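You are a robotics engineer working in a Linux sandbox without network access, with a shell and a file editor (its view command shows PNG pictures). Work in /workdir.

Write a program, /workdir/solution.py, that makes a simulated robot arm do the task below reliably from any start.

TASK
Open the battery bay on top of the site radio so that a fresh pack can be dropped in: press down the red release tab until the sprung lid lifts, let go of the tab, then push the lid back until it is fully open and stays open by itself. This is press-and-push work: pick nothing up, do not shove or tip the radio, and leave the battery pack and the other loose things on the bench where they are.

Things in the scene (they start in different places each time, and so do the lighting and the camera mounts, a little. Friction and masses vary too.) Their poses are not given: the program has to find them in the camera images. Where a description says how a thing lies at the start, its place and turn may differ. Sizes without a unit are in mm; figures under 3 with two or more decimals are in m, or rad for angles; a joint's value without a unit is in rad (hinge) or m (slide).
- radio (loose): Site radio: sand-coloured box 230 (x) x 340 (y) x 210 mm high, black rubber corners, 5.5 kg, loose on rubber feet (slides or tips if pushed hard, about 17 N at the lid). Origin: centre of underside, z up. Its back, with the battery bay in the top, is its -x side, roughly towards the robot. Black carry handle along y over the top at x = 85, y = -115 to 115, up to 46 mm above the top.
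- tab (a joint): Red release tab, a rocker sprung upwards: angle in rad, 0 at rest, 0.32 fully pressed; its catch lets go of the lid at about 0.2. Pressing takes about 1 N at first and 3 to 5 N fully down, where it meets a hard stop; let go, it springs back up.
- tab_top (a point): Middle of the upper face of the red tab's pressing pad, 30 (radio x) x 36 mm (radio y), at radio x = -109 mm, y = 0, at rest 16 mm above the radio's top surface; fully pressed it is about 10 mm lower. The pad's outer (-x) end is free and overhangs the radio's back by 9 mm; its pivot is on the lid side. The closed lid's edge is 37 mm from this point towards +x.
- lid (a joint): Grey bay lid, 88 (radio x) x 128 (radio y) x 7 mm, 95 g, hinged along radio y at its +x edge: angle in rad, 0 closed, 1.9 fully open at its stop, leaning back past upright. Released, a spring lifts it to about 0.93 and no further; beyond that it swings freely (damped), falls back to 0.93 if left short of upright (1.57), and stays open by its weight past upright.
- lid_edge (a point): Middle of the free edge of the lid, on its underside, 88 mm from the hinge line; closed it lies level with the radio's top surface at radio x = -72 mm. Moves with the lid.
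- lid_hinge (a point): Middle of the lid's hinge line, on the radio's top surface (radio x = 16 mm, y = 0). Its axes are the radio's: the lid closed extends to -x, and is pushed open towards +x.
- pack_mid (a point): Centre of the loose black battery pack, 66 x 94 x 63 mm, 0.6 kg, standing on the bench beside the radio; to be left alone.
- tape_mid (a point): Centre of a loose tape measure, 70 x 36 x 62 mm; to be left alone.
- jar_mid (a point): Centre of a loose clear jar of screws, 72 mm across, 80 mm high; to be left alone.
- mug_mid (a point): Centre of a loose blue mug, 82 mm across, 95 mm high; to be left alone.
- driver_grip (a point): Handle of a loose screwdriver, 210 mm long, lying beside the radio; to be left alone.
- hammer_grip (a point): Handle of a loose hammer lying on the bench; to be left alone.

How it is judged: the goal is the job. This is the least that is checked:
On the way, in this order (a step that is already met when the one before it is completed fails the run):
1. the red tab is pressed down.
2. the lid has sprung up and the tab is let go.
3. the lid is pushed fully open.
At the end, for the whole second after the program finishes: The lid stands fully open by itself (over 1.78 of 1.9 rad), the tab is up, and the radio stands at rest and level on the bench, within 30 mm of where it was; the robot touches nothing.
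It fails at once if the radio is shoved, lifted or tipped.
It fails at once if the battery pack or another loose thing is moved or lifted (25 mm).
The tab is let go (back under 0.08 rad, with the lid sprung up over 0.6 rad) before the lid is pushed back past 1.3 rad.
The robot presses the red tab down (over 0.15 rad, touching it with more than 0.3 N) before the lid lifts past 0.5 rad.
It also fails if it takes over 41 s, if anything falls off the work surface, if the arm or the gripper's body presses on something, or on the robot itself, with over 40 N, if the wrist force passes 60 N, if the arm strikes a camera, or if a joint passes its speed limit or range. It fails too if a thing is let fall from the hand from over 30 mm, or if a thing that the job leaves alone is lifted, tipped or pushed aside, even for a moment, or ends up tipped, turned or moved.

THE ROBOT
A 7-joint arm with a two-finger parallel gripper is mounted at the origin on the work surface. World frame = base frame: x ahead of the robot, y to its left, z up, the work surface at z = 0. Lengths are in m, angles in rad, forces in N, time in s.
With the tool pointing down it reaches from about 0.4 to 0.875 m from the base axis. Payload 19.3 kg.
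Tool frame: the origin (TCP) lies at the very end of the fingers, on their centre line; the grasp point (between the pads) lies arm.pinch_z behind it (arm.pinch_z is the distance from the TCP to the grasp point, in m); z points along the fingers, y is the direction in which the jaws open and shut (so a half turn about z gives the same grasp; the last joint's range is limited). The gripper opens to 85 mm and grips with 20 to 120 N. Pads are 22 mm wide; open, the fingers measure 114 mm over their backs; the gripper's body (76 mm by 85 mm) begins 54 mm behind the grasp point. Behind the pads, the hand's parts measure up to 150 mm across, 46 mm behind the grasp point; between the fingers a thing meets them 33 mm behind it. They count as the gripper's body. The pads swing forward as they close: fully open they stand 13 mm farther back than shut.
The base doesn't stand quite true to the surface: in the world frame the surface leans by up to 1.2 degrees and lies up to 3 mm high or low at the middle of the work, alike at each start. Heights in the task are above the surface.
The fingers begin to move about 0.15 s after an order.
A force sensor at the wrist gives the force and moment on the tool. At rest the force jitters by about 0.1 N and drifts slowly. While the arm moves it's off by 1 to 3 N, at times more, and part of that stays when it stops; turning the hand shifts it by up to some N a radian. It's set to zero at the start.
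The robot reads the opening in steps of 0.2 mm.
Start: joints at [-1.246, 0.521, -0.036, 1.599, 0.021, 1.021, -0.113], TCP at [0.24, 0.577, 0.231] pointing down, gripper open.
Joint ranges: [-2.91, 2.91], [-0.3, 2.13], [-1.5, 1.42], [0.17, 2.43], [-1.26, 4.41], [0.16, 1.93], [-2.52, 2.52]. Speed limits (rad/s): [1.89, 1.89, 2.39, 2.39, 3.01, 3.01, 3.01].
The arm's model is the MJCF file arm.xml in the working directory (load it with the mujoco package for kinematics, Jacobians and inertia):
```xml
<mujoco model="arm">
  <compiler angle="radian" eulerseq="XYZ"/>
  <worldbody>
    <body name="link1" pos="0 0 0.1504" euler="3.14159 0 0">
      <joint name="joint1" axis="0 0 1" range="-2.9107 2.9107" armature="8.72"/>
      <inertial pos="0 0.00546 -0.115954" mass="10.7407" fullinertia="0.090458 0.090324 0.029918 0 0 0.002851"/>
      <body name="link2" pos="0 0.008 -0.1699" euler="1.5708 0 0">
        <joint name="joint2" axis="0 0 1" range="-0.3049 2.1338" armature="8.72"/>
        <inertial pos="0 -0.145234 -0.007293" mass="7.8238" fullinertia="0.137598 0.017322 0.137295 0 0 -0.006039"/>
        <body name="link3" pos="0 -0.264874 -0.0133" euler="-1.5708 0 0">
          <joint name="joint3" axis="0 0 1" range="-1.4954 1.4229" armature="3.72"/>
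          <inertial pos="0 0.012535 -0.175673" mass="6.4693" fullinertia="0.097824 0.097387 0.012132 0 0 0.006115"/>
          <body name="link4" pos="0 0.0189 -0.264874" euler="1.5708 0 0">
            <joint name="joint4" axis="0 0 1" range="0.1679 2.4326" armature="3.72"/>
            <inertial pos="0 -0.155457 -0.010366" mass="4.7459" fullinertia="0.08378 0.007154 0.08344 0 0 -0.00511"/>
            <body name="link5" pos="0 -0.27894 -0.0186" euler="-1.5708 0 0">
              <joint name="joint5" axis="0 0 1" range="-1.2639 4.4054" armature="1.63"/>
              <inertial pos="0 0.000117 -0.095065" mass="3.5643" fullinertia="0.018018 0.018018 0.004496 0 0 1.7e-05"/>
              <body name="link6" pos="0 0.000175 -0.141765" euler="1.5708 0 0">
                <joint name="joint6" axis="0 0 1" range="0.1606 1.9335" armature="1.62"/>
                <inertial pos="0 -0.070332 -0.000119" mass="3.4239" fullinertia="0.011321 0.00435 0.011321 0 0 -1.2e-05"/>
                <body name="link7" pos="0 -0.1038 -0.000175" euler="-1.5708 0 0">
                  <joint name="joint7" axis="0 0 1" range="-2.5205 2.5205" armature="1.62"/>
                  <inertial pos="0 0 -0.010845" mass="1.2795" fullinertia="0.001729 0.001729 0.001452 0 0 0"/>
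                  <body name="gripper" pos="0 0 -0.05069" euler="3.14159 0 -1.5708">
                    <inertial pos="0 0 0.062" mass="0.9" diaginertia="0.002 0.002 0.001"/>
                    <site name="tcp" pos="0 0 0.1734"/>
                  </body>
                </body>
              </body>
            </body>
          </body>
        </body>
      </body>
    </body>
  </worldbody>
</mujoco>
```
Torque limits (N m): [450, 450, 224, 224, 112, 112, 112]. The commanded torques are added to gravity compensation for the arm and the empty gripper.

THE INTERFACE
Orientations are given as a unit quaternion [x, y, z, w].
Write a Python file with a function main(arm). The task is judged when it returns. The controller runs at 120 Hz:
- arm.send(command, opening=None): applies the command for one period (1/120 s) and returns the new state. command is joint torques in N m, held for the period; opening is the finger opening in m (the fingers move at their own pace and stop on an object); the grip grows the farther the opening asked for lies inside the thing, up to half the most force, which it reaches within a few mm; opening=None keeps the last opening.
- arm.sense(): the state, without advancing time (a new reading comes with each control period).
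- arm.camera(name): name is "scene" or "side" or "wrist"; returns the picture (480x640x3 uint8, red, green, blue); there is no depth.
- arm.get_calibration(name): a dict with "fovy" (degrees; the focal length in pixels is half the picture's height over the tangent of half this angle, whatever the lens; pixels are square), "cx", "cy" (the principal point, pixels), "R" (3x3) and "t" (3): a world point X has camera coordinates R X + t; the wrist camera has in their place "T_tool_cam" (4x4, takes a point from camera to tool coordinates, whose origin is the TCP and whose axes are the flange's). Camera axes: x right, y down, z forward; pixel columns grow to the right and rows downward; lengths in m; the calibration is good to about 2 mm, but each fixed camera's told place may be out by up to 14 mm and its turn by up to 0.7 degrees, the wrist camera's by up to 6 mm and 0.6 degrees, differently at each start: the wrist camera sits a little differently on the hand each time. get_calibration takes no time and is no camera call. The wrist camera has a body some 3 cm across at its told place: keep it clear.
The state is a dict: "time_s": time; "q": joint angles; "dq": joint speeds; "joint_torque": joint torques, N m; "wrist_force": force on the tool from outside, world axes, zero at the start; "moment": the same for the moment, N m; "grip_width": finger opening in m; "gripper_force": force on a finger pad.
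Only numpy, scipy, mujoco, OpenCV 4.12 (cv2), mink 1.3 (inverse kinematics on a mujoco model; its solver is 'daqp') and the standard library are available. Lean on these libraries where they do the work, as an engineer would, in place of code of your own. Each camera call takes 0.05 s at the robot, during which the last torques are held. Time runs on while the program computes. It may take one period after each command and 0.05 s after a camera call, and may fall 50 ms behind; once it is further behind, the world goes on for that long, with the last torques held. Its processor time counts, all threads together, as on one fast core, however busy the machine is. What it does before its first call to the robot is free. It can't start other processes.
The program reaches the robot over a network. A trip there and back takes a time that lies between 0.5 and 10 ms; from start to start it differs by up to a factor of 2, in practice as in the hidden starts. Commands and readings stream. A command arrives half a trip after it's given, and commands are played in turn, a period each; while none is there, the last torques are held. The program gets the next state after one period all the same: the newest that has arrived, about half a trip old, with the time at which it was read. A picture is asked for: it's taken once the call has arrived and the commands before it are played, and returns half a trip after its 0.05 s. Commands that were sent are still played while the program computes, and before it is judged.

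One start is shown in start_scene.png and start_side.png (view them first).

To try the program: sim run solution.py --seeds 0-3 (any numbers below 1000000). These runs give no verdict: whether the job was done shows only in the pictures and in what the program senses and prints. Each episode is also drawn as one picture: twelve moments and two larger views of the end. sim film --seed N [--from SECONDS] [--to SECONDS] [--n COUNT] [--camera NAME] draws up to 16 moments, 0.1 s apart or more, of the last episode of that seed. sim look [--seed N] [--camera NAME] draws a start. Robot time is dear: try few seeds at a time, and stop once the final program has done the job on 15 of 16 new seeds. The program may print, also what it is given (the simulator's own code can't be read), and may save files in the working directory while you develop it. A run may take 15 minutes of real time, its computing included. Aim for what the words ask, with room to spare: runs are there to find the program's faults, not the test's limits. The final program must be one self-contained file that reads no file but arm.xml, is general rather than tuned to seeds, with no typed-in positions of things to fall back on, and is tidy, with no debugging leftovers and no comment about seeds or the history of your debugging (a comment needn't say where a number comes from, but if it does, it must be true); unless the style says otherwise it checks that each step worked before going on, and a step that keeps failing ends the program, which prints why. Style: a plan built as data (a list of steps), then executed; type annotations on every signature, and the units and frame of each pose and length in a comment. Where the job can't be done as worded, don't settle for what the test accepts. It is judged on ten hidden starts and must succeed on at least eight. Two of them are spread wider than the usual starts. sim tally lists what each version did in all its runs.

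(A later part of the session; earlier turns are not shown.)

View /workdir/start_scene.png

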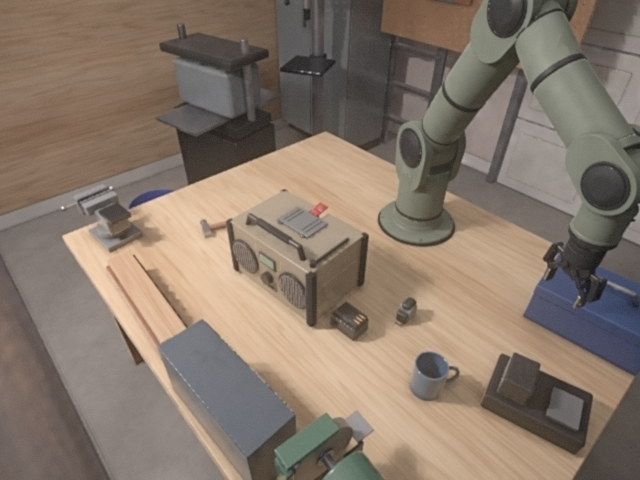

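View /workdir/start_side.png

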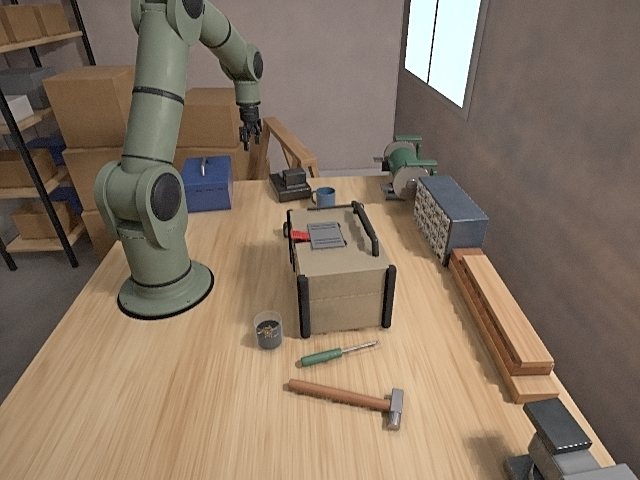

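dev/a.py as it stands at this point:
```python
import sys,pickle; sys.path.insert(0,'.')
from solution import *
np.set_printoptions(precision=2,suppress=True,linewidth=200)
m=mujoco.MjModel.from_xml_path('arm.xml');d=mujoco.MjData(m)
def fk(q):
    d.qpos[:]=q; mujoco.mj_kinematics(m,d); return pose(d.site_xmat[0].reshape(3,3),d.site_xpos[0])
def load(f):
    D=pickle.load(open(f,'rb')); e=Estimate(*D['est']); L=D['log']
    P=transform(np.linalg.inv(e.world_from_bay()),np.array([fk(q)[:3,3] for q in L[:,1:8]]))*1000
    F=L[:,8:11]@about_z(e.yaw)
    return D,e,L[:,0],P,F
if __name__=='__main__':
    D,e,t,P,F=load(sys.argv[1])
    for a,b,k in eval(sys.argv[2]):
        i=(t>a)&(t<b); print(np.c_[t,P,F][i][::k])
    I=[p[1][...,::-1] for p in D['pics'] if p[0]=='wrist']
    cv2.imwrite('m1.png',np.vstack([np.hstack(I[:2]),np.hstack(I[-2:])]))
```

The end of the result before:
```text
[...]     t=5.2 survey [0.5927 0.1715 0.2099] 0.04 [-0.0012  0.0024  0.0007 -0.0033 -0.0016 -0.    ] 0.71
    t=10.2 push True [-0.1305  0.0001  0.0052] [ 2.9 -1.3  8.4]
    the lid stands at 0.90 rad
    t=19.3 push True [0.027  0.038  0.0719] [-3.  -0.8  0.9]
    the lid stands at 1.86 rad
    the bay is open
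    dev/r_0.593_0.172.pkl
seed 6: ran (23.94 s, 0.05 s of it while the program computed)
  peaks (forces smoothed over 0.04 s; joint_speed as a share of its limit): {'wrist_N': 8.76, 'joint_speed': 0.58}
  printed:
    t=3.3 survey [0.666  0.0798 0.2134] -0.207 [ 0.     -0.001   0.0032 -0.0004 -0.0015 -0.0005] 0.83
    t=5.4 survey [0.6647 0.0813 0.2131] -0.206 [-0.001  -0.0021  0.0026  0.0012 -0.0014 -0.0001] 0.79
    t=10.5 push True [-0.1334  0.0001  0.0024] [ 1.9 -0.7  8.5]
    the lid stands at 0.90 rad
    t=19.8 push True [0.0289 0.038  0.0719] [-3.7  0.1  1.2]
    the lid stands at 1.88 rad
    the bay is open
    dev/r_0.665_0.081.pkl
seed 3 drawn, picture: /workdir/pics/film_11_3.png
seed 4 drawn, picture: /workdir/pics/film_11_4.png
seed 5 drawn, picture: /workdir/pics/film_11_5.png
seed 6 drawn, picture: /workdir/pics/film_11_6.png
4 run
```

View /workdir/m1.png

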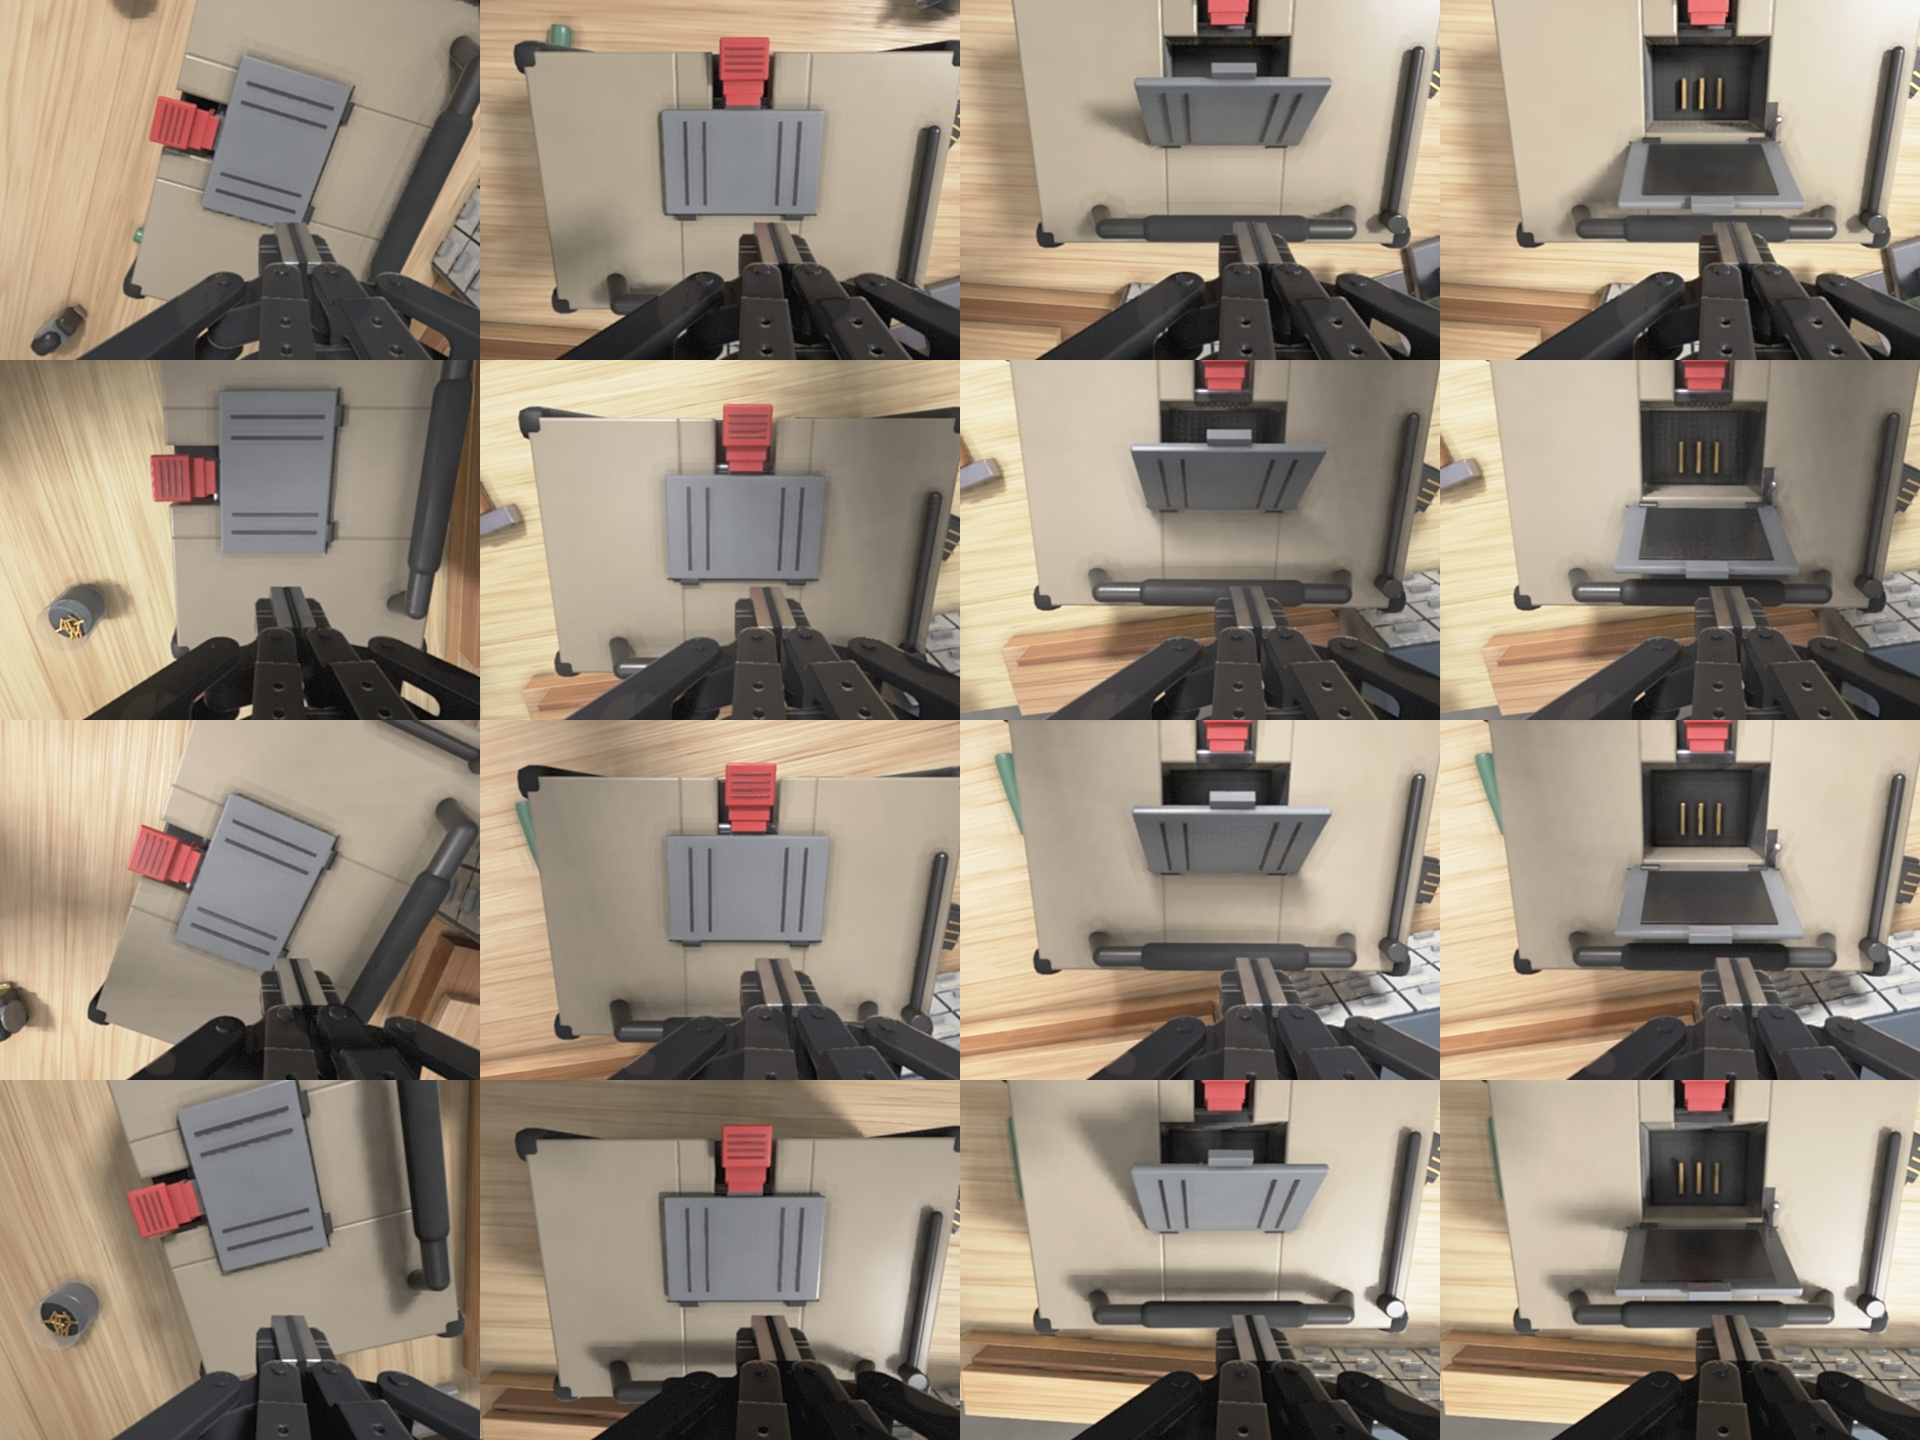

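```bash
cd /workdir; cat > dev/v4.py <<'E'
import sys,time; sys.path.insert(0,'dev')
from a import *
rng=np.random.default_rng(0)
mods=dict(plain=lambda i:i,dark=lambda i:i*.35,bright=lambda i:i*1.35,wash=lambda i:i*.55+110,warm=lambda i:i*[1.1,1,.82],cool=lambda i:i*[.88,1,1.1])
for f in sys.argv[1:]:
    D,e0,t,P,F=load(f)
    free=P[:,2]>75; print(f,'max free force',np.linalg.norm(F[free],axis=1).max().round(1))
    W=[p for p in D['pics'] if p[0]=='wrist']
    a,b=[cv2.cvtColor(w[1],7)[:330,500:640].astype(np.float32) for w in W[-2:]]
    print(' shift px',np.array(cv2.phaseCorrelate(a,b)[0]))
    for k,mod in mods.items():
        M=lambda i:np.clip(mod(i.astype(float))+rng.normal(0,2,i.shape),0,255).astype(np.uint8)
        V=[View.of(M(i),c,fk(q)@c['T_tool_cam']) for n,i,c,q in W]
        try:
            tab=spot_tab([View.of(M(i),c,np.linalg.inv(pose(c['R'],c['t']))) for n,i,c,q in D['pics'][:2]])
            e=rough_estimate(V[0]);e,s=fit_radio(V[:1],e);e,s2=fit_radio(V[:2],e)
            print('  ',k,(tab-transform(e0.world_from_bay(),TAB_MIDDLE))[:2]*1000,(e.position-e0.position)*1000,round(e.yaw-e0.yaw,3),round(s,2),round(s2,2),np.array([lid_angle(v,e) for v in V[1:]]))
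        except StepFailed as x: print('  ',k,x)
E
python dev/v4.py dev/r_*
```

```text
dev/r_0.593_0.172.pkl max free force 8.1
 shift px [ 0.05 -0.  ]
   plain [-0.9  -1.45] [ 0.05 -0.01  0.03] 0.0 0.76 0.73 [0.   0.9  1.86]
   dark [-1.11 -1.3 ] [-0.    0.03 -0.03] 0.0 0.73 0.73 [0.   0.9  1.88]
   bright [-0.67 -2.99] [-0.13 -0.03  0.01] 0.0 0.76 0.73 [0.   0.86 1.88]
   wash [-0.55 -1.05] [-0.08 -0.09 -0.3 ] -0.001 0.73 0.74 [0.   0.9  1.88]
   warm [-1.01 -3.35] [-0.02 -0.11  0.03] -0.001 0.74 0.71 [0.   0.88 1.86]
   cool [-3.01 -4.14] [-0.07 -0.05 -0.1 ] -0.001 0.78 0.73 [0.   0.9  1.88]
dev/r_0.651_-0.108.pkl max free force 8.4
 shift px [0.03 0.01]
   plain [10.14 -6.61] [-0.01  0.    0.04] 0.0 0.84 0.75 [0.   0.9  1.88]
   dark [10.17 -6.58] [ 0.04 -0.11  0.09] 0.0 0.84 0.73 [0.   0.9  1.88]
   bright [10.92 -7.55] [-0.05 -0.11  0.01] -0.001 0.84 0.77 [0.   0.92 2.08]
   wash [10.27 -6.28] [-0.07  0.09 -0.4 ] 0.0 0.77 0.71 [0.   0.9  1.88]
   warm [ 9.22 -8.24] [ 0.01 -0.13  0.13] -0.001 0.86 0.74 [0.   0.92 1.88]
   cool [ 7.57 -9.03] [-0.07 -0.01  0.06] -0.0 0.88 0.77 [0.   0.9  1.88]
dev/r_0.665_0.081.pkl max free force 8.7
 shift px [ 0.04 -0.08]
   plain [12.93  4.64] [ 0.02 -0.14  0.05] -0.0 0.83 0.78 [0.   0.9  1.88]
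   dark [13.17  4.37] [ 0.03 -0.14  0.1 ] -0.001 0.79 0.77 [0.  0.9 1.9]
   bright [13.2   4.67] [ 0.3  -0.14 -0.07] 0.0 0.79 0.73 [0.   0.84 1.88]
   wash [11.79  5.41] [-0.05  0.13 -0.2 ] 0.001 0.72 0.75 [0.  0.9 1.9]
   warm [12.03  4.6 ] [ 0.   -0.05  0.19] -0.0 0.79 0.8 [0.   0.86 1.9 ]
   cool [11.56  5.41] [-0.34 -0.03  0.3 ] -0.001 0.84 0.8 [0.  0.9 1.9]
dev/r_0.679_-0.109.pkl max free force 7.3
 shift px [ 0.06 -0.04]
   plain [-3.54 -9.56] [ 0.11 -0.02  0.16] 0.0 0.9 0.85 [0.   0.9  1.88]
   dark [-4.24 -9.94] [ 0.21 -0.11  0.39] -0.0 0.88 0.82 [0.   0.9  1.88]
   bright [-2.85 -9.43] [-0.02 -0.18 -0.17] -0.002 0.91 0.84 [0.   0.9  1.88]
   wash [-5.77 -9.09] [-0.17  0.16 -0.21] 0.001 0.63 0.68 [0.   0.9  1.88]
   warm [-4.51 -9.81] [ 0.02 -0.08  0.33] -0.001 0.87 0.82 [0.   0.88 1.88]
   cool [-4.69 -9.41] [-0.18 -0.07  0.3 ] -0.002 0.92 0.84 [0.   0.9  1.88]
```

```bash
cd /workdir; python - <<'E'
import sys,glob; sys.path.insert(0,'dev')
from a import *
for f in glob.glob('dev/r_*'):
    D,e,t,P,F=load(f); n=np.linalg.norm(F,axis=1)
    print(np.array([n[(t>=k)&(t<k+1)].max() for k in range(23)]).round(1))
E
awk 'length>110' solution.py; sed -n 1,60p solution.py; sed -n '/^# -* motion/,$p' solution.py
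```

```text
[ 4.1  5.6  8.1  2.7  3.4  3.3  3.2  2.7  1.7 10.4  9.4  2.7  2.7  1.5  2.3  2.5  1.8  2.4  2.4  8.5  3.8  3.8  0.8]
[ 2.9  3.8  7.3  3.3  4.5  4.1  4.   3.   3.1  2.3 11.1 10.3  2.5  3.1  3.   3.5  3.   3.1  1.7  1.7  7.2  2.4  4.3]
[3.4 5.5 8.7 2.8 2.4 1.9 3.8 2.9 1.4 9.4 8.9 2.7 3.9 2.4 2.8 3.4 2.8 1.8 2.2 9.6 3.1 3.5 1.2]
[3.5 3.8 8.4 6.1 2.4 3.4 1.7 3.  3.3 1.  1.6 8.9 8.1 2.2 3.7 2.3 3.8 2.9 1.5 2.1 2.2 9.2 2.3]
"""Open the site radio's battery bay: press the red tab, let go, push the lid back to its stop.

Lengths are in m, angles in rad, forces in N and times in s. The frames are:
  world   the robot's base frame, z up;
  bay     the radio's axes, with the origin in the middle of the radio's top surface;
  tool    origin at the fingertips (TCP), z along the fingers;
  camera  x right, y down, z forward.
A pose named a_from_b is a 4x4 matrix that takes points from frame b to frame a.
"""
from __future__ import annotations

from dataclasses import dataclass, field
from typing import Any, Callable, Protocol

import cv2
import mink
import mujoco
import numpy as np
from scipy.interpolate import make_interp_spline
from scipy.ndimage import gaussian_filter1d, map_coordinates
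from scipy.optimize import least_squares
from scipy.spatial.transform import Rotation, Slerp

Array = np.ndarray
Point = tuple[float, float, float]

# The radio.
RADIO_HEIGHT = 0.210                          # m, top surface above the bench
TAB_TOP = np.array([-0.109, 0.0, 0.016])      # m, bay frame: middle of the pad at rest
TAB_MIDDLE = np.array([-0.101, 0.0, 0.016])   # m, bay frame: middle of all the red, pad and stem
TAB_TRAVEL = 0.010                            # m, down, at the middle of the pad
PAD_SIZE = np.array([0.030, 0.036, 0.005])    # m: length, width, rough thickness
PAD_SLOPE = 0.14                              # rad, free end up, at rest
HINGE = np.array([0.016, 0.0, 0.0])           # m, bay frame
LID_SIZE = np.array([0.088, 0.128, 0.007])    # m: length, width, thickness
LID_STOP = 1.9                                # rad

# The robot.
PERIOD = 1 / 120                              # s
FINGER_HALF_WIDTH = 0.011                     # m, along tool x
TOOL_DOWN = np.diag([-1.0, 1.0, -1.0])        # tool axes in the bay frame: camera on the tab's side
KNOCK_FORCE = 14.0                            # N, that ends a motion through free space


class StepFailed(Exception):
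    """A step did not do its work, and may be tried again."""


class Unsafe(Exception):
    """The robot met something it should not have, and must not try again."""


def pose(rotation: Array, position: Array) -> Array:
    """The pose with this 3x3 rotation and this position (m, in the parent frame)."""
    matrix = np.eye(4)
    matrix[:3, :3], matrix[:3, 3] = rotation, position
    return matrix


def about_z(angle: float) -> Array:
# ---------------------------------------------------------------------------------------- motion

class Arm(Protocol):
    """The robot's interface."""

    def send(self, command: Array, opening: float | None = None) -> dict[str, Any]: ...
    def sense(self) -> dict[str, Any]: ...
    def camera(self, name: str) -> Array: ...
    def get_calibration(self, name: str) -> dict[str, Any]: ...


def ease(duration: float) -> Array:
    """Minimum-jerk progress from 0 to 1 over a duration (s), one value for each control period."""
    u = np.linspace(0, 1, int(duration / PERIOD) + 1)[1:]
    return u ** 3 * (10 - 15 * u + 6 * u ** 2)


class Robot:
    """Joint tracking and guarded tool motions, with the fingers kept shut."""
    BANDWIDTH = 25.0         # rad/s
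    INTEGRAL_RATE = 4.0      # 1/s
    PEAK_TO_MEAN = 1.875     # of the speed in a minimum-jerk motion
    JOINT_SPEED = 1.1        # rad/s, at most, in a swing
    TURN_SPEED = 1.5         # rad/s, at most, of the tool along a path

    def __init__(self, arm: Arm) -> None:
        self.model = mujoco.MjModel.from_xml_path("arm.xml")
        self.data = mujoco.MjData(self.model)
        self.configuration = mink.Configuration(self.model)
        self.tool_task = mink.FrameTask("tcp", "site", position_cost=1.0, orientation_cost=0.5)
        self.posture_task = mink.PostureTask(self.model, cost=np.array([0, 0, 3e-3, 0, 3e-3, 0, 0]))
        self.posture_task.set_target(np.zeros(7))
        self.limits = [mink.ConfigurationLimit(self.model, min_distance_from_limits=0.06)]
        self.arm = arm
        self.state = arm.sense()
        self.target = self.state["q"].copy()     # rad
        self.velocity = np.zeros(7)              # rad/s, of the target
        self.bias = np.zeros(7)                  # N m, the integral term
        self.force_zero = np.zeros(3)            # N, world frame: the reading when touching nothing
        self.touching = False                    # whether the last motion ended on force

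    def world_from_tool(self, q: Array) -> Array:
        self.data.qpos[:] = q
        mujoco.mj_kinematics(self.model, self.data)
        return pose(self.data.site("tcp").xmat.reshape(3, 3), self.data.site("tcp").xpos)

    def solve(self, world_from_tool: Array, tasks: list[mink.Task], rounds: int) -> Array:
        """Joint angles (rad), near the present ones, for a tool pose."""
        self.configuration.update(self.target)
        self.tool_task.set_target(mink.SE3.from_matrix(world_from_tool))
        for _ in range(rounds):
            change = mink.solve_ik(self.configuration, tasks, 1.0, "daqp", damping=1e-4, limits=self.limits)
            self.configuration.integrate_inplace(change, 1.0)
        reached = self.world_from_tool(self.configuration.q)
        if np.linalg.norm(reached[:3, 3] - world_from_tool[:3, 3]) > 0.003:
            raise Unsafe("the motion leaves the arm's reach")
        return self.configuration.q

    def track(self, target: Array) -> None:
        """Follow joint angles (rad) for one period, by inertia-scaled PID with feed-forward."""
        velocity = (target - self.target) / PERIOD
        acceleration = (velocity - self.velocity) / PERIOD
        self.target, self.velocity = target, velocity
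        self.data.qpos[:] = self.state["q"]
        mujoco.mj_forward(self.model, self.data)
        inertia = np.zeros((7, 7))
        mujoco.mj_fullM(self.model, self.data, inertia)
        error = target - 1.5 * PERIOD * velocity - self.state["q"]  # the reading is that much older
        spring = inertia @ error * self.BANDWIDTH ** 2
        damper = inertia @ (velocity - self.state["dq"]) * 1.6 * self.BANDWIDTH
        self.bias += spring * self.INTEGRAL_RATE * PERIOD
        self.state = self.arm.send(inertia @ acceleration + spring + damper + self.bias, opening=0.0)

    def rest(self, duration: float) -> Array:
        """Stand still for a duration (s); give the mean wrist force (N, world) of its last 0.1 s."""
        forces = []
        for _ in range(int(duration / PERIOD)):
            self.track(self.target)
            forces.append(self.state["wrist_force"])
        return np.mean(forces[-12:], axis=0)

    def resume(self) -> None:
        """Go on from where the arm really is, after a contact or a spell without commands."""
        self.state = self.arm.sense()
        self.target, self.velocity = self.state["q"].copy(), np.zeros(7)

    def view(self, name: str) -> View:
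        """Take a picture at rest."""
        self.rest(0.3 if name == "wrist" else 2 * PERIOD)
        self.state = self.arm.send(self.bias)  # this torque is held while the program computes
        calibration = self.arm.get_calibration(name)
        if name == "wrist":
            world_from_camera = self.world_from_tool(self.state["q"]) @ calibration["T_tool_cam"]
        else:
            world_from_camera = np.linalg.inv(pose(calibration["R"], calibration["t"]))
        return View.of(self.arm.camera(name), calibration, world_from_camera)

    def swing(self, world_from_tool: Array) -> None:
        """Go to a tool pose along a straight line in joint space."""
        start = self.target
        change = self.solve(world_from_tool, [self.tool_task, self.posture_task], rounds=25) - start
        for share in ease(max(0.8, self.PEAK_TO_MEAN * np.abs(change).max() / self.JOINT_SPEED)):
            self.track(start + share * change)

    def follow(self, points: Array, rotation: Array, speed: float, stop_force: float) -> bool:
        """Take the TCP smoothly through points (m, world), turning the tool to a rotation (world).

        speed is the peak in m/s. Stops, and gives True, if the wrist force changes by stop_force (N).
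        """
        if not self.touching:
            self.force_zero = self.rest(0.2)
        self.touching = False
        start = self.world_from_tool(self.target)
        knots = np.vstack([start[:3, 3], points])
        run = np.append(0, np.cumsum(np.linalg.norm(np.diff(knots, axis=0), axis=1) + 1e-6))  # m
        path = make_interp_spline(run / run[-1], knots, k=min(3, len(points)))
        ends = Rotation.from_matrix([start[:3, :3], rotation])
        turn = (ends[0].inv() * ends[1]).magnitude()
        shares = ease(max(0.5, self.PEAK_TO_MEAN * max(run[-1] / speed, turn / self.TURN_SPEED)))
        force = np.zeros(3)
        for position, attitude in zip(path(shares), Slerp([0, 1], ends)(shares.clip(0, 1)).as_matrix()):
            self.track(self.solve(pose(attitude, position), [self.tool_task], rounds=1))
            force += 0.4 * (self.state["wrist_force"] - self.force_zero - force)
            if np.linalg.norm(force) > stop_force:
                self.touching = True
                self.resume()
                break
        return self.touching


# --------------------------------------------------------------------------------------- actions

@dataclass
class Job:
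    """The robot, and what it has learnt so far."""
    robot: Robot
    estimate: Estimate | None = None
    views: list[View] = field(default_factory=list)  # wrist views of the closed bay
    outline_share: float = 0.0                       # of the bay's outline that met picture edges

    def world_from_tool(self, point: Point, turn: float) -> Array:
        """Tool pointing down at a point (m, bay frame), turned about the vertical by turn (rad)."""
        return self.estimate.world_from_bay() @ pose(about_z(turn) @ TOOL_DOWN, np.array(point))

    def tcp(self) -> Array:
        """Where the TCP is (m, bay frame)."""
        world_from_tool = self.robot.world_from_tool(self.robot.state["q"])
        return transform(np.linalg.inv(self.estimate.world_from_bay()), world_from_tool[:3, 3])


@dataclass(frozen=True)
class Spot:
    """Find the tab with the fixed cameras, taking the radio's back to face the robot."""
    cameras: tuple[str, ...]

    def __call__(self, job: Job) -> None:
        tab = spot_tab([job.robot.view(name) for name in self.cameras])
        job.estimate = Estimate.from_tab(tab, np.arctan2(tab[1], tab[0]))
        job.robot.resume()


@dataclass(frozen=True)
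class SwingOver:
    """Rise to the height of a point, then swing across to it."""
    point: Point             # m, bay frame
    turn: float              # rad, of the tool about the vertical

    def __call__(self, job: Job) -> None:
        goal = job.world_from_tool(self.point, self.turn)
        here = job.robot.world_from_tool(job.robot.target)
        if job.robot.follow(np.array([[*here[:2, 3], goal[2, 3]]]), here[:3, :3], 0.25, KNOCK_FORCE):
            raise Unsafe("the hand met something while rising")
        job.robot.swing(goal)


@dataclass(frozen=True)
class Move:
    """Move the TCP in a straight line through free space."""
    point: Point             # m, bay frame
    speed: float = 0.2       # m/s
    turn: float = 0.0        # rad, of the tool about the vertical

    def __call__(self, job: Job) -> None:
        goal = job.world_from_tool(self.point, self.turn)
        if job.robot.follow(goal[None, :3, 3], goal[:3, :3], self.speed, KNOCK_FORCE):
            raise Unsafe(f"the hand met something at {job.tcp().round(3)} m in the bay frame")


@dataclass(frozen=True)
class Push:
    """Move the TCP along a path until it is resisted, and stay there a moment."""
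    path: tuple[Point, ...]  # m, bay frame
    speed: float             # m/s
    stop_force: float        # N
    dwell: float             # s

    def __call__(self, job: Job) -> None:
        world_from_bay = job.estimate.world_from_bay()
        job.robot.follow(transform(world_from_bay, np.array(self.path)),
                         world_from_bay[:3, :3] @ TOOL_DOWN, self.speed, self.stop_force)
        job.robot.rest(self.dwell)


@dataclass(frozen=True)
class Survey:
    """Take a wrist view of the closed bay and fit the radio to the views so far."""
    afresh: bool

    def __call__(self, job: Job) -> None:
        view = job.robot.view("wrist")
        if self.afresh:
            job.views, job.estimate = [], rough_estimate(view)
        job.views.append(view)
        job.estimate, job.outline_share = fit_radio(job.views, job.estimate)
        job.robot.resume()


@dataclass(frozen=True)
class ExpectOutline:
    """Check that the fitted bay matches the pictures."""
    least_share: float

    def __call__(self, job: Job) -> None:
        if job.outline_share < self.least_share:
            raise StepFailed(f"only {job.outline_share:.0%} of the bay's outline matches the pictures")


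@dataclass(frozen=True)
class ExpectLid:
    """Check the lid's angle with the wrist camera."""
    least: float             # rad

    def __call__(self, job: Job) -> None:
        angle = lid_angle(job.robot.view("wrist"), job.estimate)
        job.robot.resume()
        print(f"the lid stands at {angle:.2f} rad")
        if angle < self.least:
            raise StepFailed(f"the lid is not open to {self.least} rad")


# ------------------------------------------------------------------------------------------ plan

@dataclass(frozen=True)
class Step:
    """Actions that end with their check; they are repeated from the first if one of them fails."""
    name: str
    actions: tuple[Callable[[Job], None], ...]
    tries: int = 2


def over_tab(height: float) -> Point:
    """The TCP (m, bay frame) on the pressing line, at a height (m) above the middle of the pad.

    The pad swings outwards about as far as it sinks, and would bind under fingers that came
    straight down, so the line slants with it. The fingers cover the pad's free half.
    """
    return TAB_TOP[0] - FINGER_HALF_WIDTH + height, 0.0, TAB_TOP[2] + height


def behind_lid(angle: float) -> Point:
    """The TCP (m, bay frame) at which the fingers hold the lid at an angle (rad).

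    Up to upright their side pushes the lid's edge, and they rise a little faster than it does,
    so that friction helps to lift it. Past upright their tips bear on the lid's underside.
    """
    beside_catch = 0.038                                            # m, along bay y
    overlap = np.interp(angle, [0.7, np.pi / 2], [0.022, 0.016])    # m, fingertips below the edge
    height = LID_SIZE[0] * np.sin(min(angle, np.pi / 2)) - overlap  # m, above the hinge
    ahead = -LID_SIZE[0] * np.cos(angle) if angle < np.pi / 2 else -height / np.tan(angle)  # m, of the hinge
    return HINGE[0] + ahead - FINGER_HALF_WIDTH, beside_catch, height


# TCP positions, in m in the bay frame. Both pushes aim past their hard stops and end on force.
SURVEY_ACROSS = (-0.035, -0.030, 0.150)
SURVEY_ALONG = (-0.030, 0.0, 0.150)
LID_VIEW = (0.030, 0.0, 0.170)
HIGH_OVER_TAB = (-0.125, 0.0, 0.120)
OVER_TAB = over_tab(0.014)
PAST_TAB_STOP = over_tab(-TAB_TRAVEL - 0.010)
BEFORE_LID, *LID_ARC = (behind_lid(angle) for angle in np.linspace(0.7, LID_STOP + 0.1, 12))
HIGH_BEFORE_LID = (*BEFORE_LID[:2], 0.130)

PLAN = [
    Step("find the bay", (
        Spot(cameras=("scene", "side")),
        SwingOver(SURVEY_ACROSS, turn=-np.pi / 2),
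        Survey(afresh=True),
        ExpectOutline(least_share=0.35),
        Move(SURVEY_ALONG),
        Survey(afresh=False),
        ExpectOutline(least_share=0.5),
    )),
    Step("press the tab and let go", (
        Move(HIGH_OVER_TAB),
        Move(OVER_TAB),
        Push((PAST_TAB_STOP,), speed=0.03, stop_force=8.0, dwell=0.7),
        Move(HIGH_OVER_TAB, speed=0.15),
        Move(LID_VIEW),
        ExpectLid(least=0.75),
    )),
    Step("push the lid fully open", (
        Move(HIGH_BEFORE_LID),
        Move(BEFORE_LID, speed=0.15),
        Push(tuple(LID_ARC), speed=0.06, stop_force=5.0, dwell=0.1),
        Move(HIGH_BEFORE_LID),
        Move(LID_VIEW),
        ExpectLid(least=1.8),
    )),
]


def perform(step: Step, job: Job) -> bool:
    """Carry out a step, and tell whether it worked."""
    for attempt in range(1, step.tries + 1):
        try:
            for action in step.actions:
                action(job)
            return True
        except StepFailed as failure:
            print(f"{step.name}, try {attempt} of {step.tries}: {failure}")
            job.robot.resume()
        except Unsafe as danger:
            print(f"{step.name}: {danger}")
            break
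    return False


def main(arm: Arm) -> None:
    job = Job(Robot(arm))
    for step in PLAN:
        if not perform(step, job):
            print(f"stopped: could not {step.name}")
            break
    else:
        print("the bay is open")
    job.robot.rest(0.3)
```

```bash
cd /workdir; python - <<'E'
s=open('solution.py').read()
def rep(a,b):
    global s
    assert a in s,a; s=s.replace(a,b)
rep("np.linspace(0.7, LID_STOP + 0.1, 12))\n","np.linspace(0.7, LID_STOP - 0.12, 10))\nPAST_LID_STOP = behind_lid(LID_STOP + 0.06)\n")
rep("Both pushes aim past their hard stops and end on force.","The pushes that aim past a hard stop end on force.")
rep("Push(tuple(LID_ARC), speed=0.06, stop_force=5.0, dwell=0.1),\n","Push(tuple(LID_ARC), speed=0.07, stop_force=6.0),\n        Push((PAST_LID_STOP,), speed=0.015, stop_force=3.5),\n")
rep("    dwell: float             # s","    dwell: float = 0.1       # s")
rep("until it is resisted, and stay","until it ends or is resisted, and stay")
rep("The robot met something it should not have, and must not try again.","The robot met something it should not have, or cannot reach, and must not try again.")
rep("    least_share: float\n","    least_share: float       # of the outline points, 0 to 1\n")
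rep('''    afresh: bool
''','''    afresh: bool             # whether to drop earlier views and search for the radio's yaw
''')
rep('''    def world_from_tool(self, q: Array) -> Array:
''','''    def world_from_tool(self, q: Array) -> Array:
        """The tool's pose (m) at joint angles q (rad)."""
''')
rep("takes points from frame b to frame a.","takes points (m) from frame b to frame a.")
open('solution.py','w').write(s)
E
sim run solution.py --seeds 100-103
```

```text
seed 100: ran (24.94 s)
  peaks (forces smoothed over 0.04 s; joint_speed as a share of its limit): {'wrist_N': 9.07, 'joint_speed': 0.58}
  printed:
    the lid stands at 0.92 rad
    the lid stands at 1.90 rad
    the bay is open
seed 101: ran (25.68 s)
  peaks (forces smoothed over 0.04 s; joint_speed as a share of its limit): {'wrist_N': 9.35, 'joint_speed': 0.58}
  printed:
    the lid stands at 0.90 rad
    the lid stands at 1.88 rad
    the bay is open
seed 102: ran (25.47 s)
  peaks (forces smoothed over 0.04 s; joint_speed as a share of its limit): {'wrist_N': 8.63, 'joint_speed': 0.58}
  printed:
    the lid stands at 0.90 rad
    the lid stands at 1.88 rad
    the bay is open
seed 103: ran (27.22 s)
  peaks (forces smoothed over 0.04 s; joint_speed as a share of its limit): {'wrist_N': 8.54, 'joint_speed': 0.58}
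  printed:
    the lid stands at 0.90 rad
    the lid stands at 1.88 rad
    the bay is open
seed 100 drawn, picture: /workdir/pics/film_15_100.png
seed 101 drawn, picture: /workdir/pics/film_15_101.png
seed 102 drawn, picture: /workdir/pics/film_15_102.png
seed 103 drawn, picture: /workdir/pics/film_15_103.png
4 run
```

View /workdir/pics/film_15_103.png

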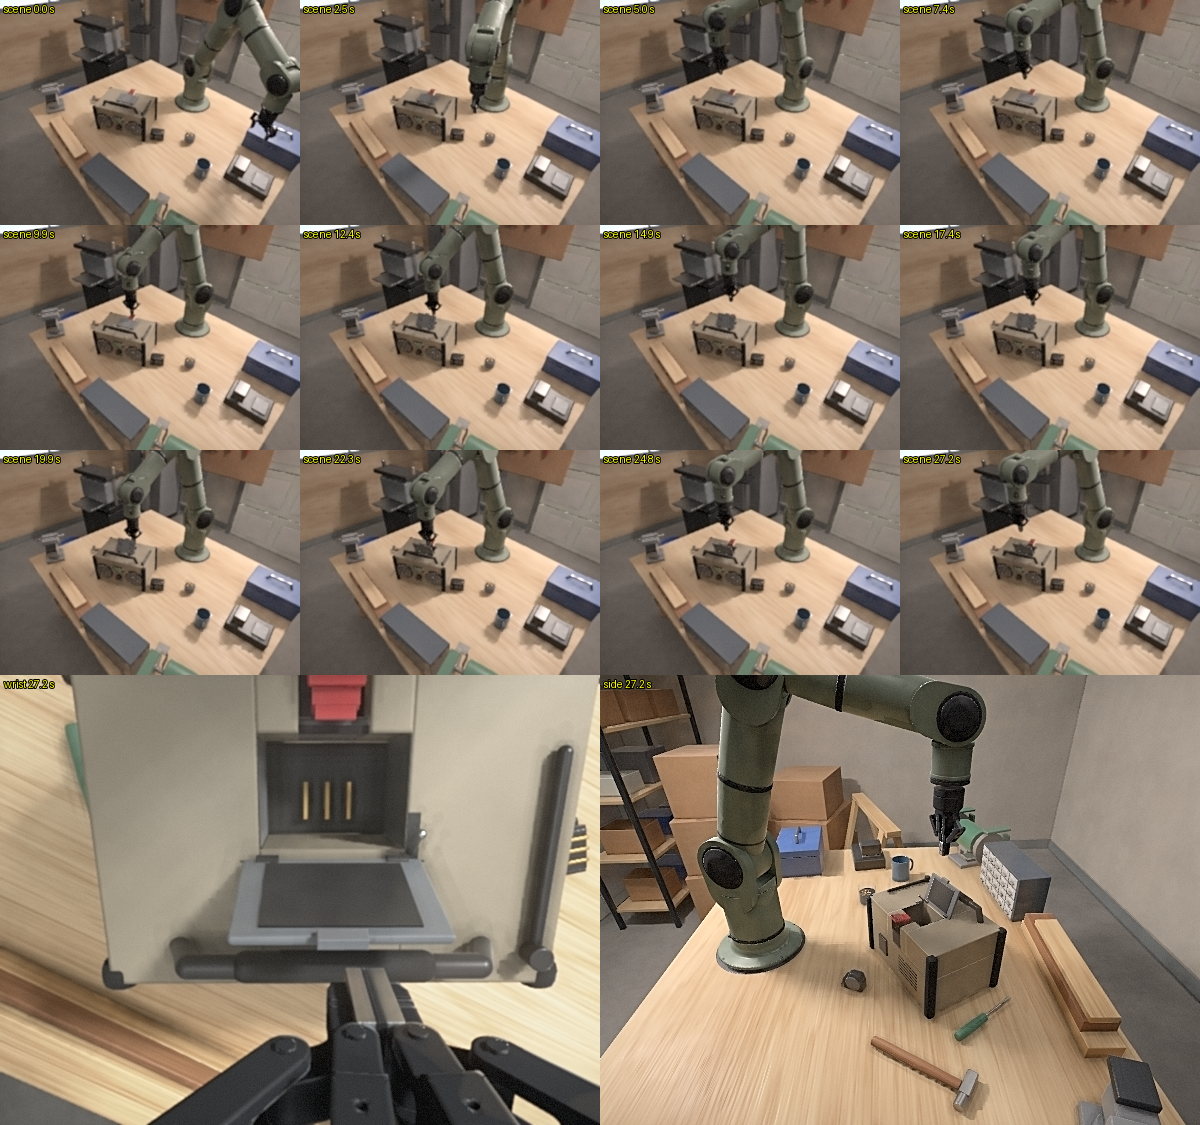

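```bash
cd /workdir; sim run solution.py --seeds 104-109 | grep -v drawn
```

```text
seed 104: ran (24.5 s)
  peaks (forces smoothed over 0.04 s; joint_speed as a share of its limit): {'wrist_N': 8.97, 'joint_speed': 0.58}
  printed:
    the lid stands at 0.92 rad
    the lid stands at 1.88 rad
    the bay is open
seed 105: ran (24.4 s)
  peaks (forces smoothed over 0.04 s; joint_speed as a share of its limit): {'wrist_N': 9.09, 'joint_speed': 0.58}
  printed:
    the lid stands at 0.92 rad
    the lid stands at 1.88 rad
    the bay is open
seed 106: ran (26.84 s)
  peaks (forces smoothed over 0.04 s; joint_speed as a share of its limit): {'wrist_N': 8.41, 'joint_speed': 0.58}
  printed:
    the lid stands at 0.90 rad
    the lid stands at 1.88 rad
    the bay is open
seed 107: ran (26.7 s)
  peaks (forces smoothed over 0.04 s; joint_speed as a share of its limit): {'wrist_N': 8.89, 'joint_speed': 0.58}
  printed:
    the lid stands at 0.90 rad
    the lid stands at 1.90 rad
    the bay is open
seed 108: ran (25.77 s)
  peaks (forces smoothed over 0.04 s; joint_speed as a share of its limit): {'wrist_N': 9.52, 'joint_speed': 0.58}
  printed:
    the lid stands at 0.92 rad
    the lid stands at 1.92 rad
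    the bay is open
seed 109: ran (25.05 s)
  peaks (forces smoothed over 0.04 s; joint_speed as a share of its limit): {'wrist_N': 8.44, 'joint_speed': 0.58}
  printed:
    the lid stands at 0.90 rad
    the lid stands at 1.88 rad
    the bay is open
6 run
```

```bash
cd /workdir; sim run solution.py --seeds 110-115 | grep -v drawn; sim tally; python - <<'E'
import cv2,glob,numpy as np
T=[]
for s in range(100,116):
    a=cv2.imread(glob.glob(f'pics/film_*_{s}.png')[0])
    t=np.hstack([a[0:225,0:300],a[450:675,900:1200],cv2.resize(a[675:,:600],(300,225))]); cv2.putText(t,str(s),(5,215),0,.7,(255,255,255),2); T.append(t)
cv2.imwrite('m1.png',np.vstack([np.hstack(T[i:i+2]) for i in range(0,16,2)]))
E
```

View /workdir/m1.png

```text
seed 110: ran (25.27 s)
  peaks (forces smoothed over 0.04 s; joint_speed as a share of its limit): {'wrist_N': 8.98, 'joint_speed': 0.58}
  printed:
    the lid stands at 0.90 rad
    the lid stands at 1.88 rad
    the bay is open
seed 111: ran (26.76 s)
  peaks (forces smoothed over 0.04 s; joint_speed as a share of its limit): {'wrist_N': 8.47, 'joint_speed': 0.58}
  printed:
    the lid stands at 0.90 rad
    the lid stands at 1.90 rad
    the bay is open
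seed 112: ran (24.64 s)
  peaks (forces smoothed over 0.04 s; joint_speed as a share of its limit): {'wrist_N': 9.16, 'joint_speed': 0.58}
  printed:
    the lid stands at 0.92 rad
    the lid stands at 1.88 rad
    the bay is open
seed 113: ran (26.63 s)
  peaks (forces smoothed over 0.04 s; joint_speed as a share of its limit): {'wrist_N': 8.37, 'joint_speed': 0.58}
  printed:
    the lid stands at 0.88 rad
    the lid stands at 1.88 rad
    the bay is open
seed 114: ran (25.9 s)
  peaks (forces smoothed over 0.04 s; joint_speed as a share of its limit): {'wrist_N': 9.36, 'joint_speed': 0.58}
  printed:
    the lid stands at 0.92 rad
    the lid stands at 1.88 rad
    the bay is open
seed 115: ran (25.31 s)
  peaks (forces smoothed over 0.04 s; joint_speed as a share of its limit): {'wrist_N': 9.02, 'joint_speed': 0.58}
  printed:
    the lid stands at 0.90 rad
    the lid stands at 1.88 rad
    the bay is open
6 run
version 1, dev/p0.py: 1 runs, on seeds 1; peak wrist force 0 N, highest fall 0 mm, largest shift of a thing to be left alone 0 mm
version 2, dev/p1.py: 2 runs, on seeds 1-2; peak wrist force 2 N, highest fall 0 mm, largest shift of a thing to be left alone 0 mm
version 3, dev/rec.py: 1 runs, on seeds 2; peak wrist force 8 N, highest fall 0 mm, largest shift of a thing to be left alone 0 mm
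version 4, dev/rec.py: 1 runs, on seeds 2; peak wrist force 8 N, highest fall 0 mm, largest shift of a thing to be left alone 0 mm
version 5, dev/rec.py: 1 runs, on seeds 2; peak wrist force 10 N, highest fall 0 mm, largest shift of a thing to be left alone 0 mm
version 6, dev/rec.py: 1 runs, on seeds 2; peak wrist force 9 N, highest fall 0 mm, largest shift of a thing to be left alone 0 mm
version 7, dev/rec.py: 4 runs, on seeds 3-6; peak wrist force 10 N, highest fall 0 mm, largest shift of a thing to be left alone 0 mm
version 8, solution.py as it stands: 16 runs, on seeds 100-115; peak wrist force 10 N, highest fall 0 mm, largest shift of a thing to be left alone 0 mm
```

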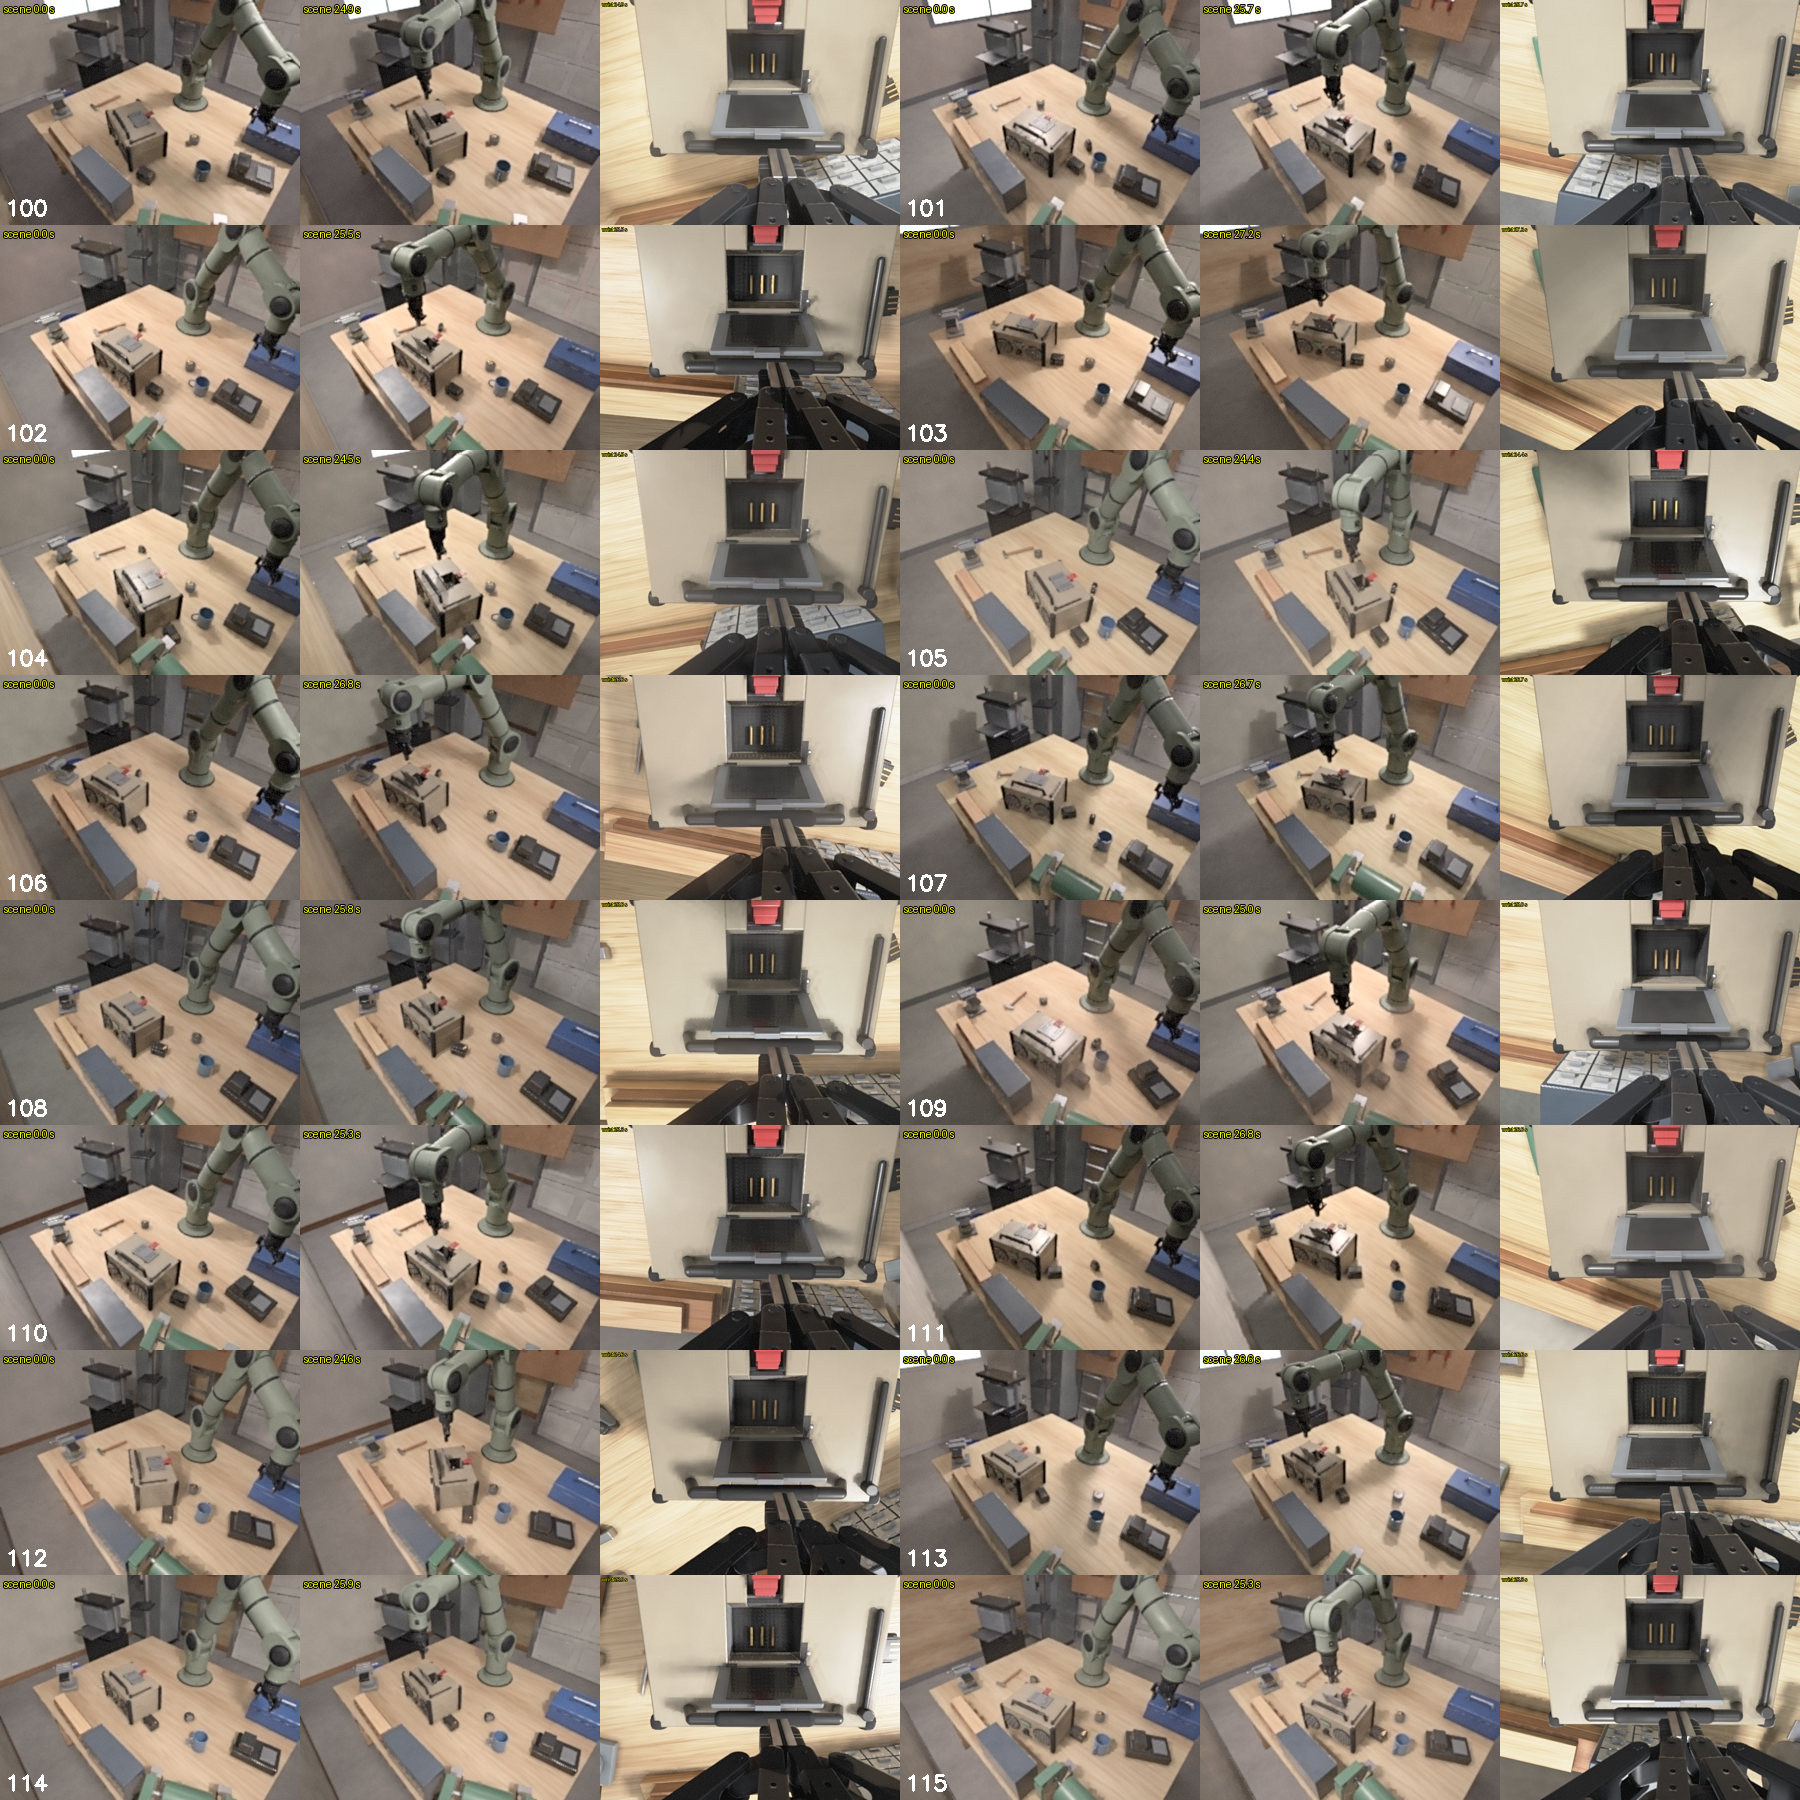

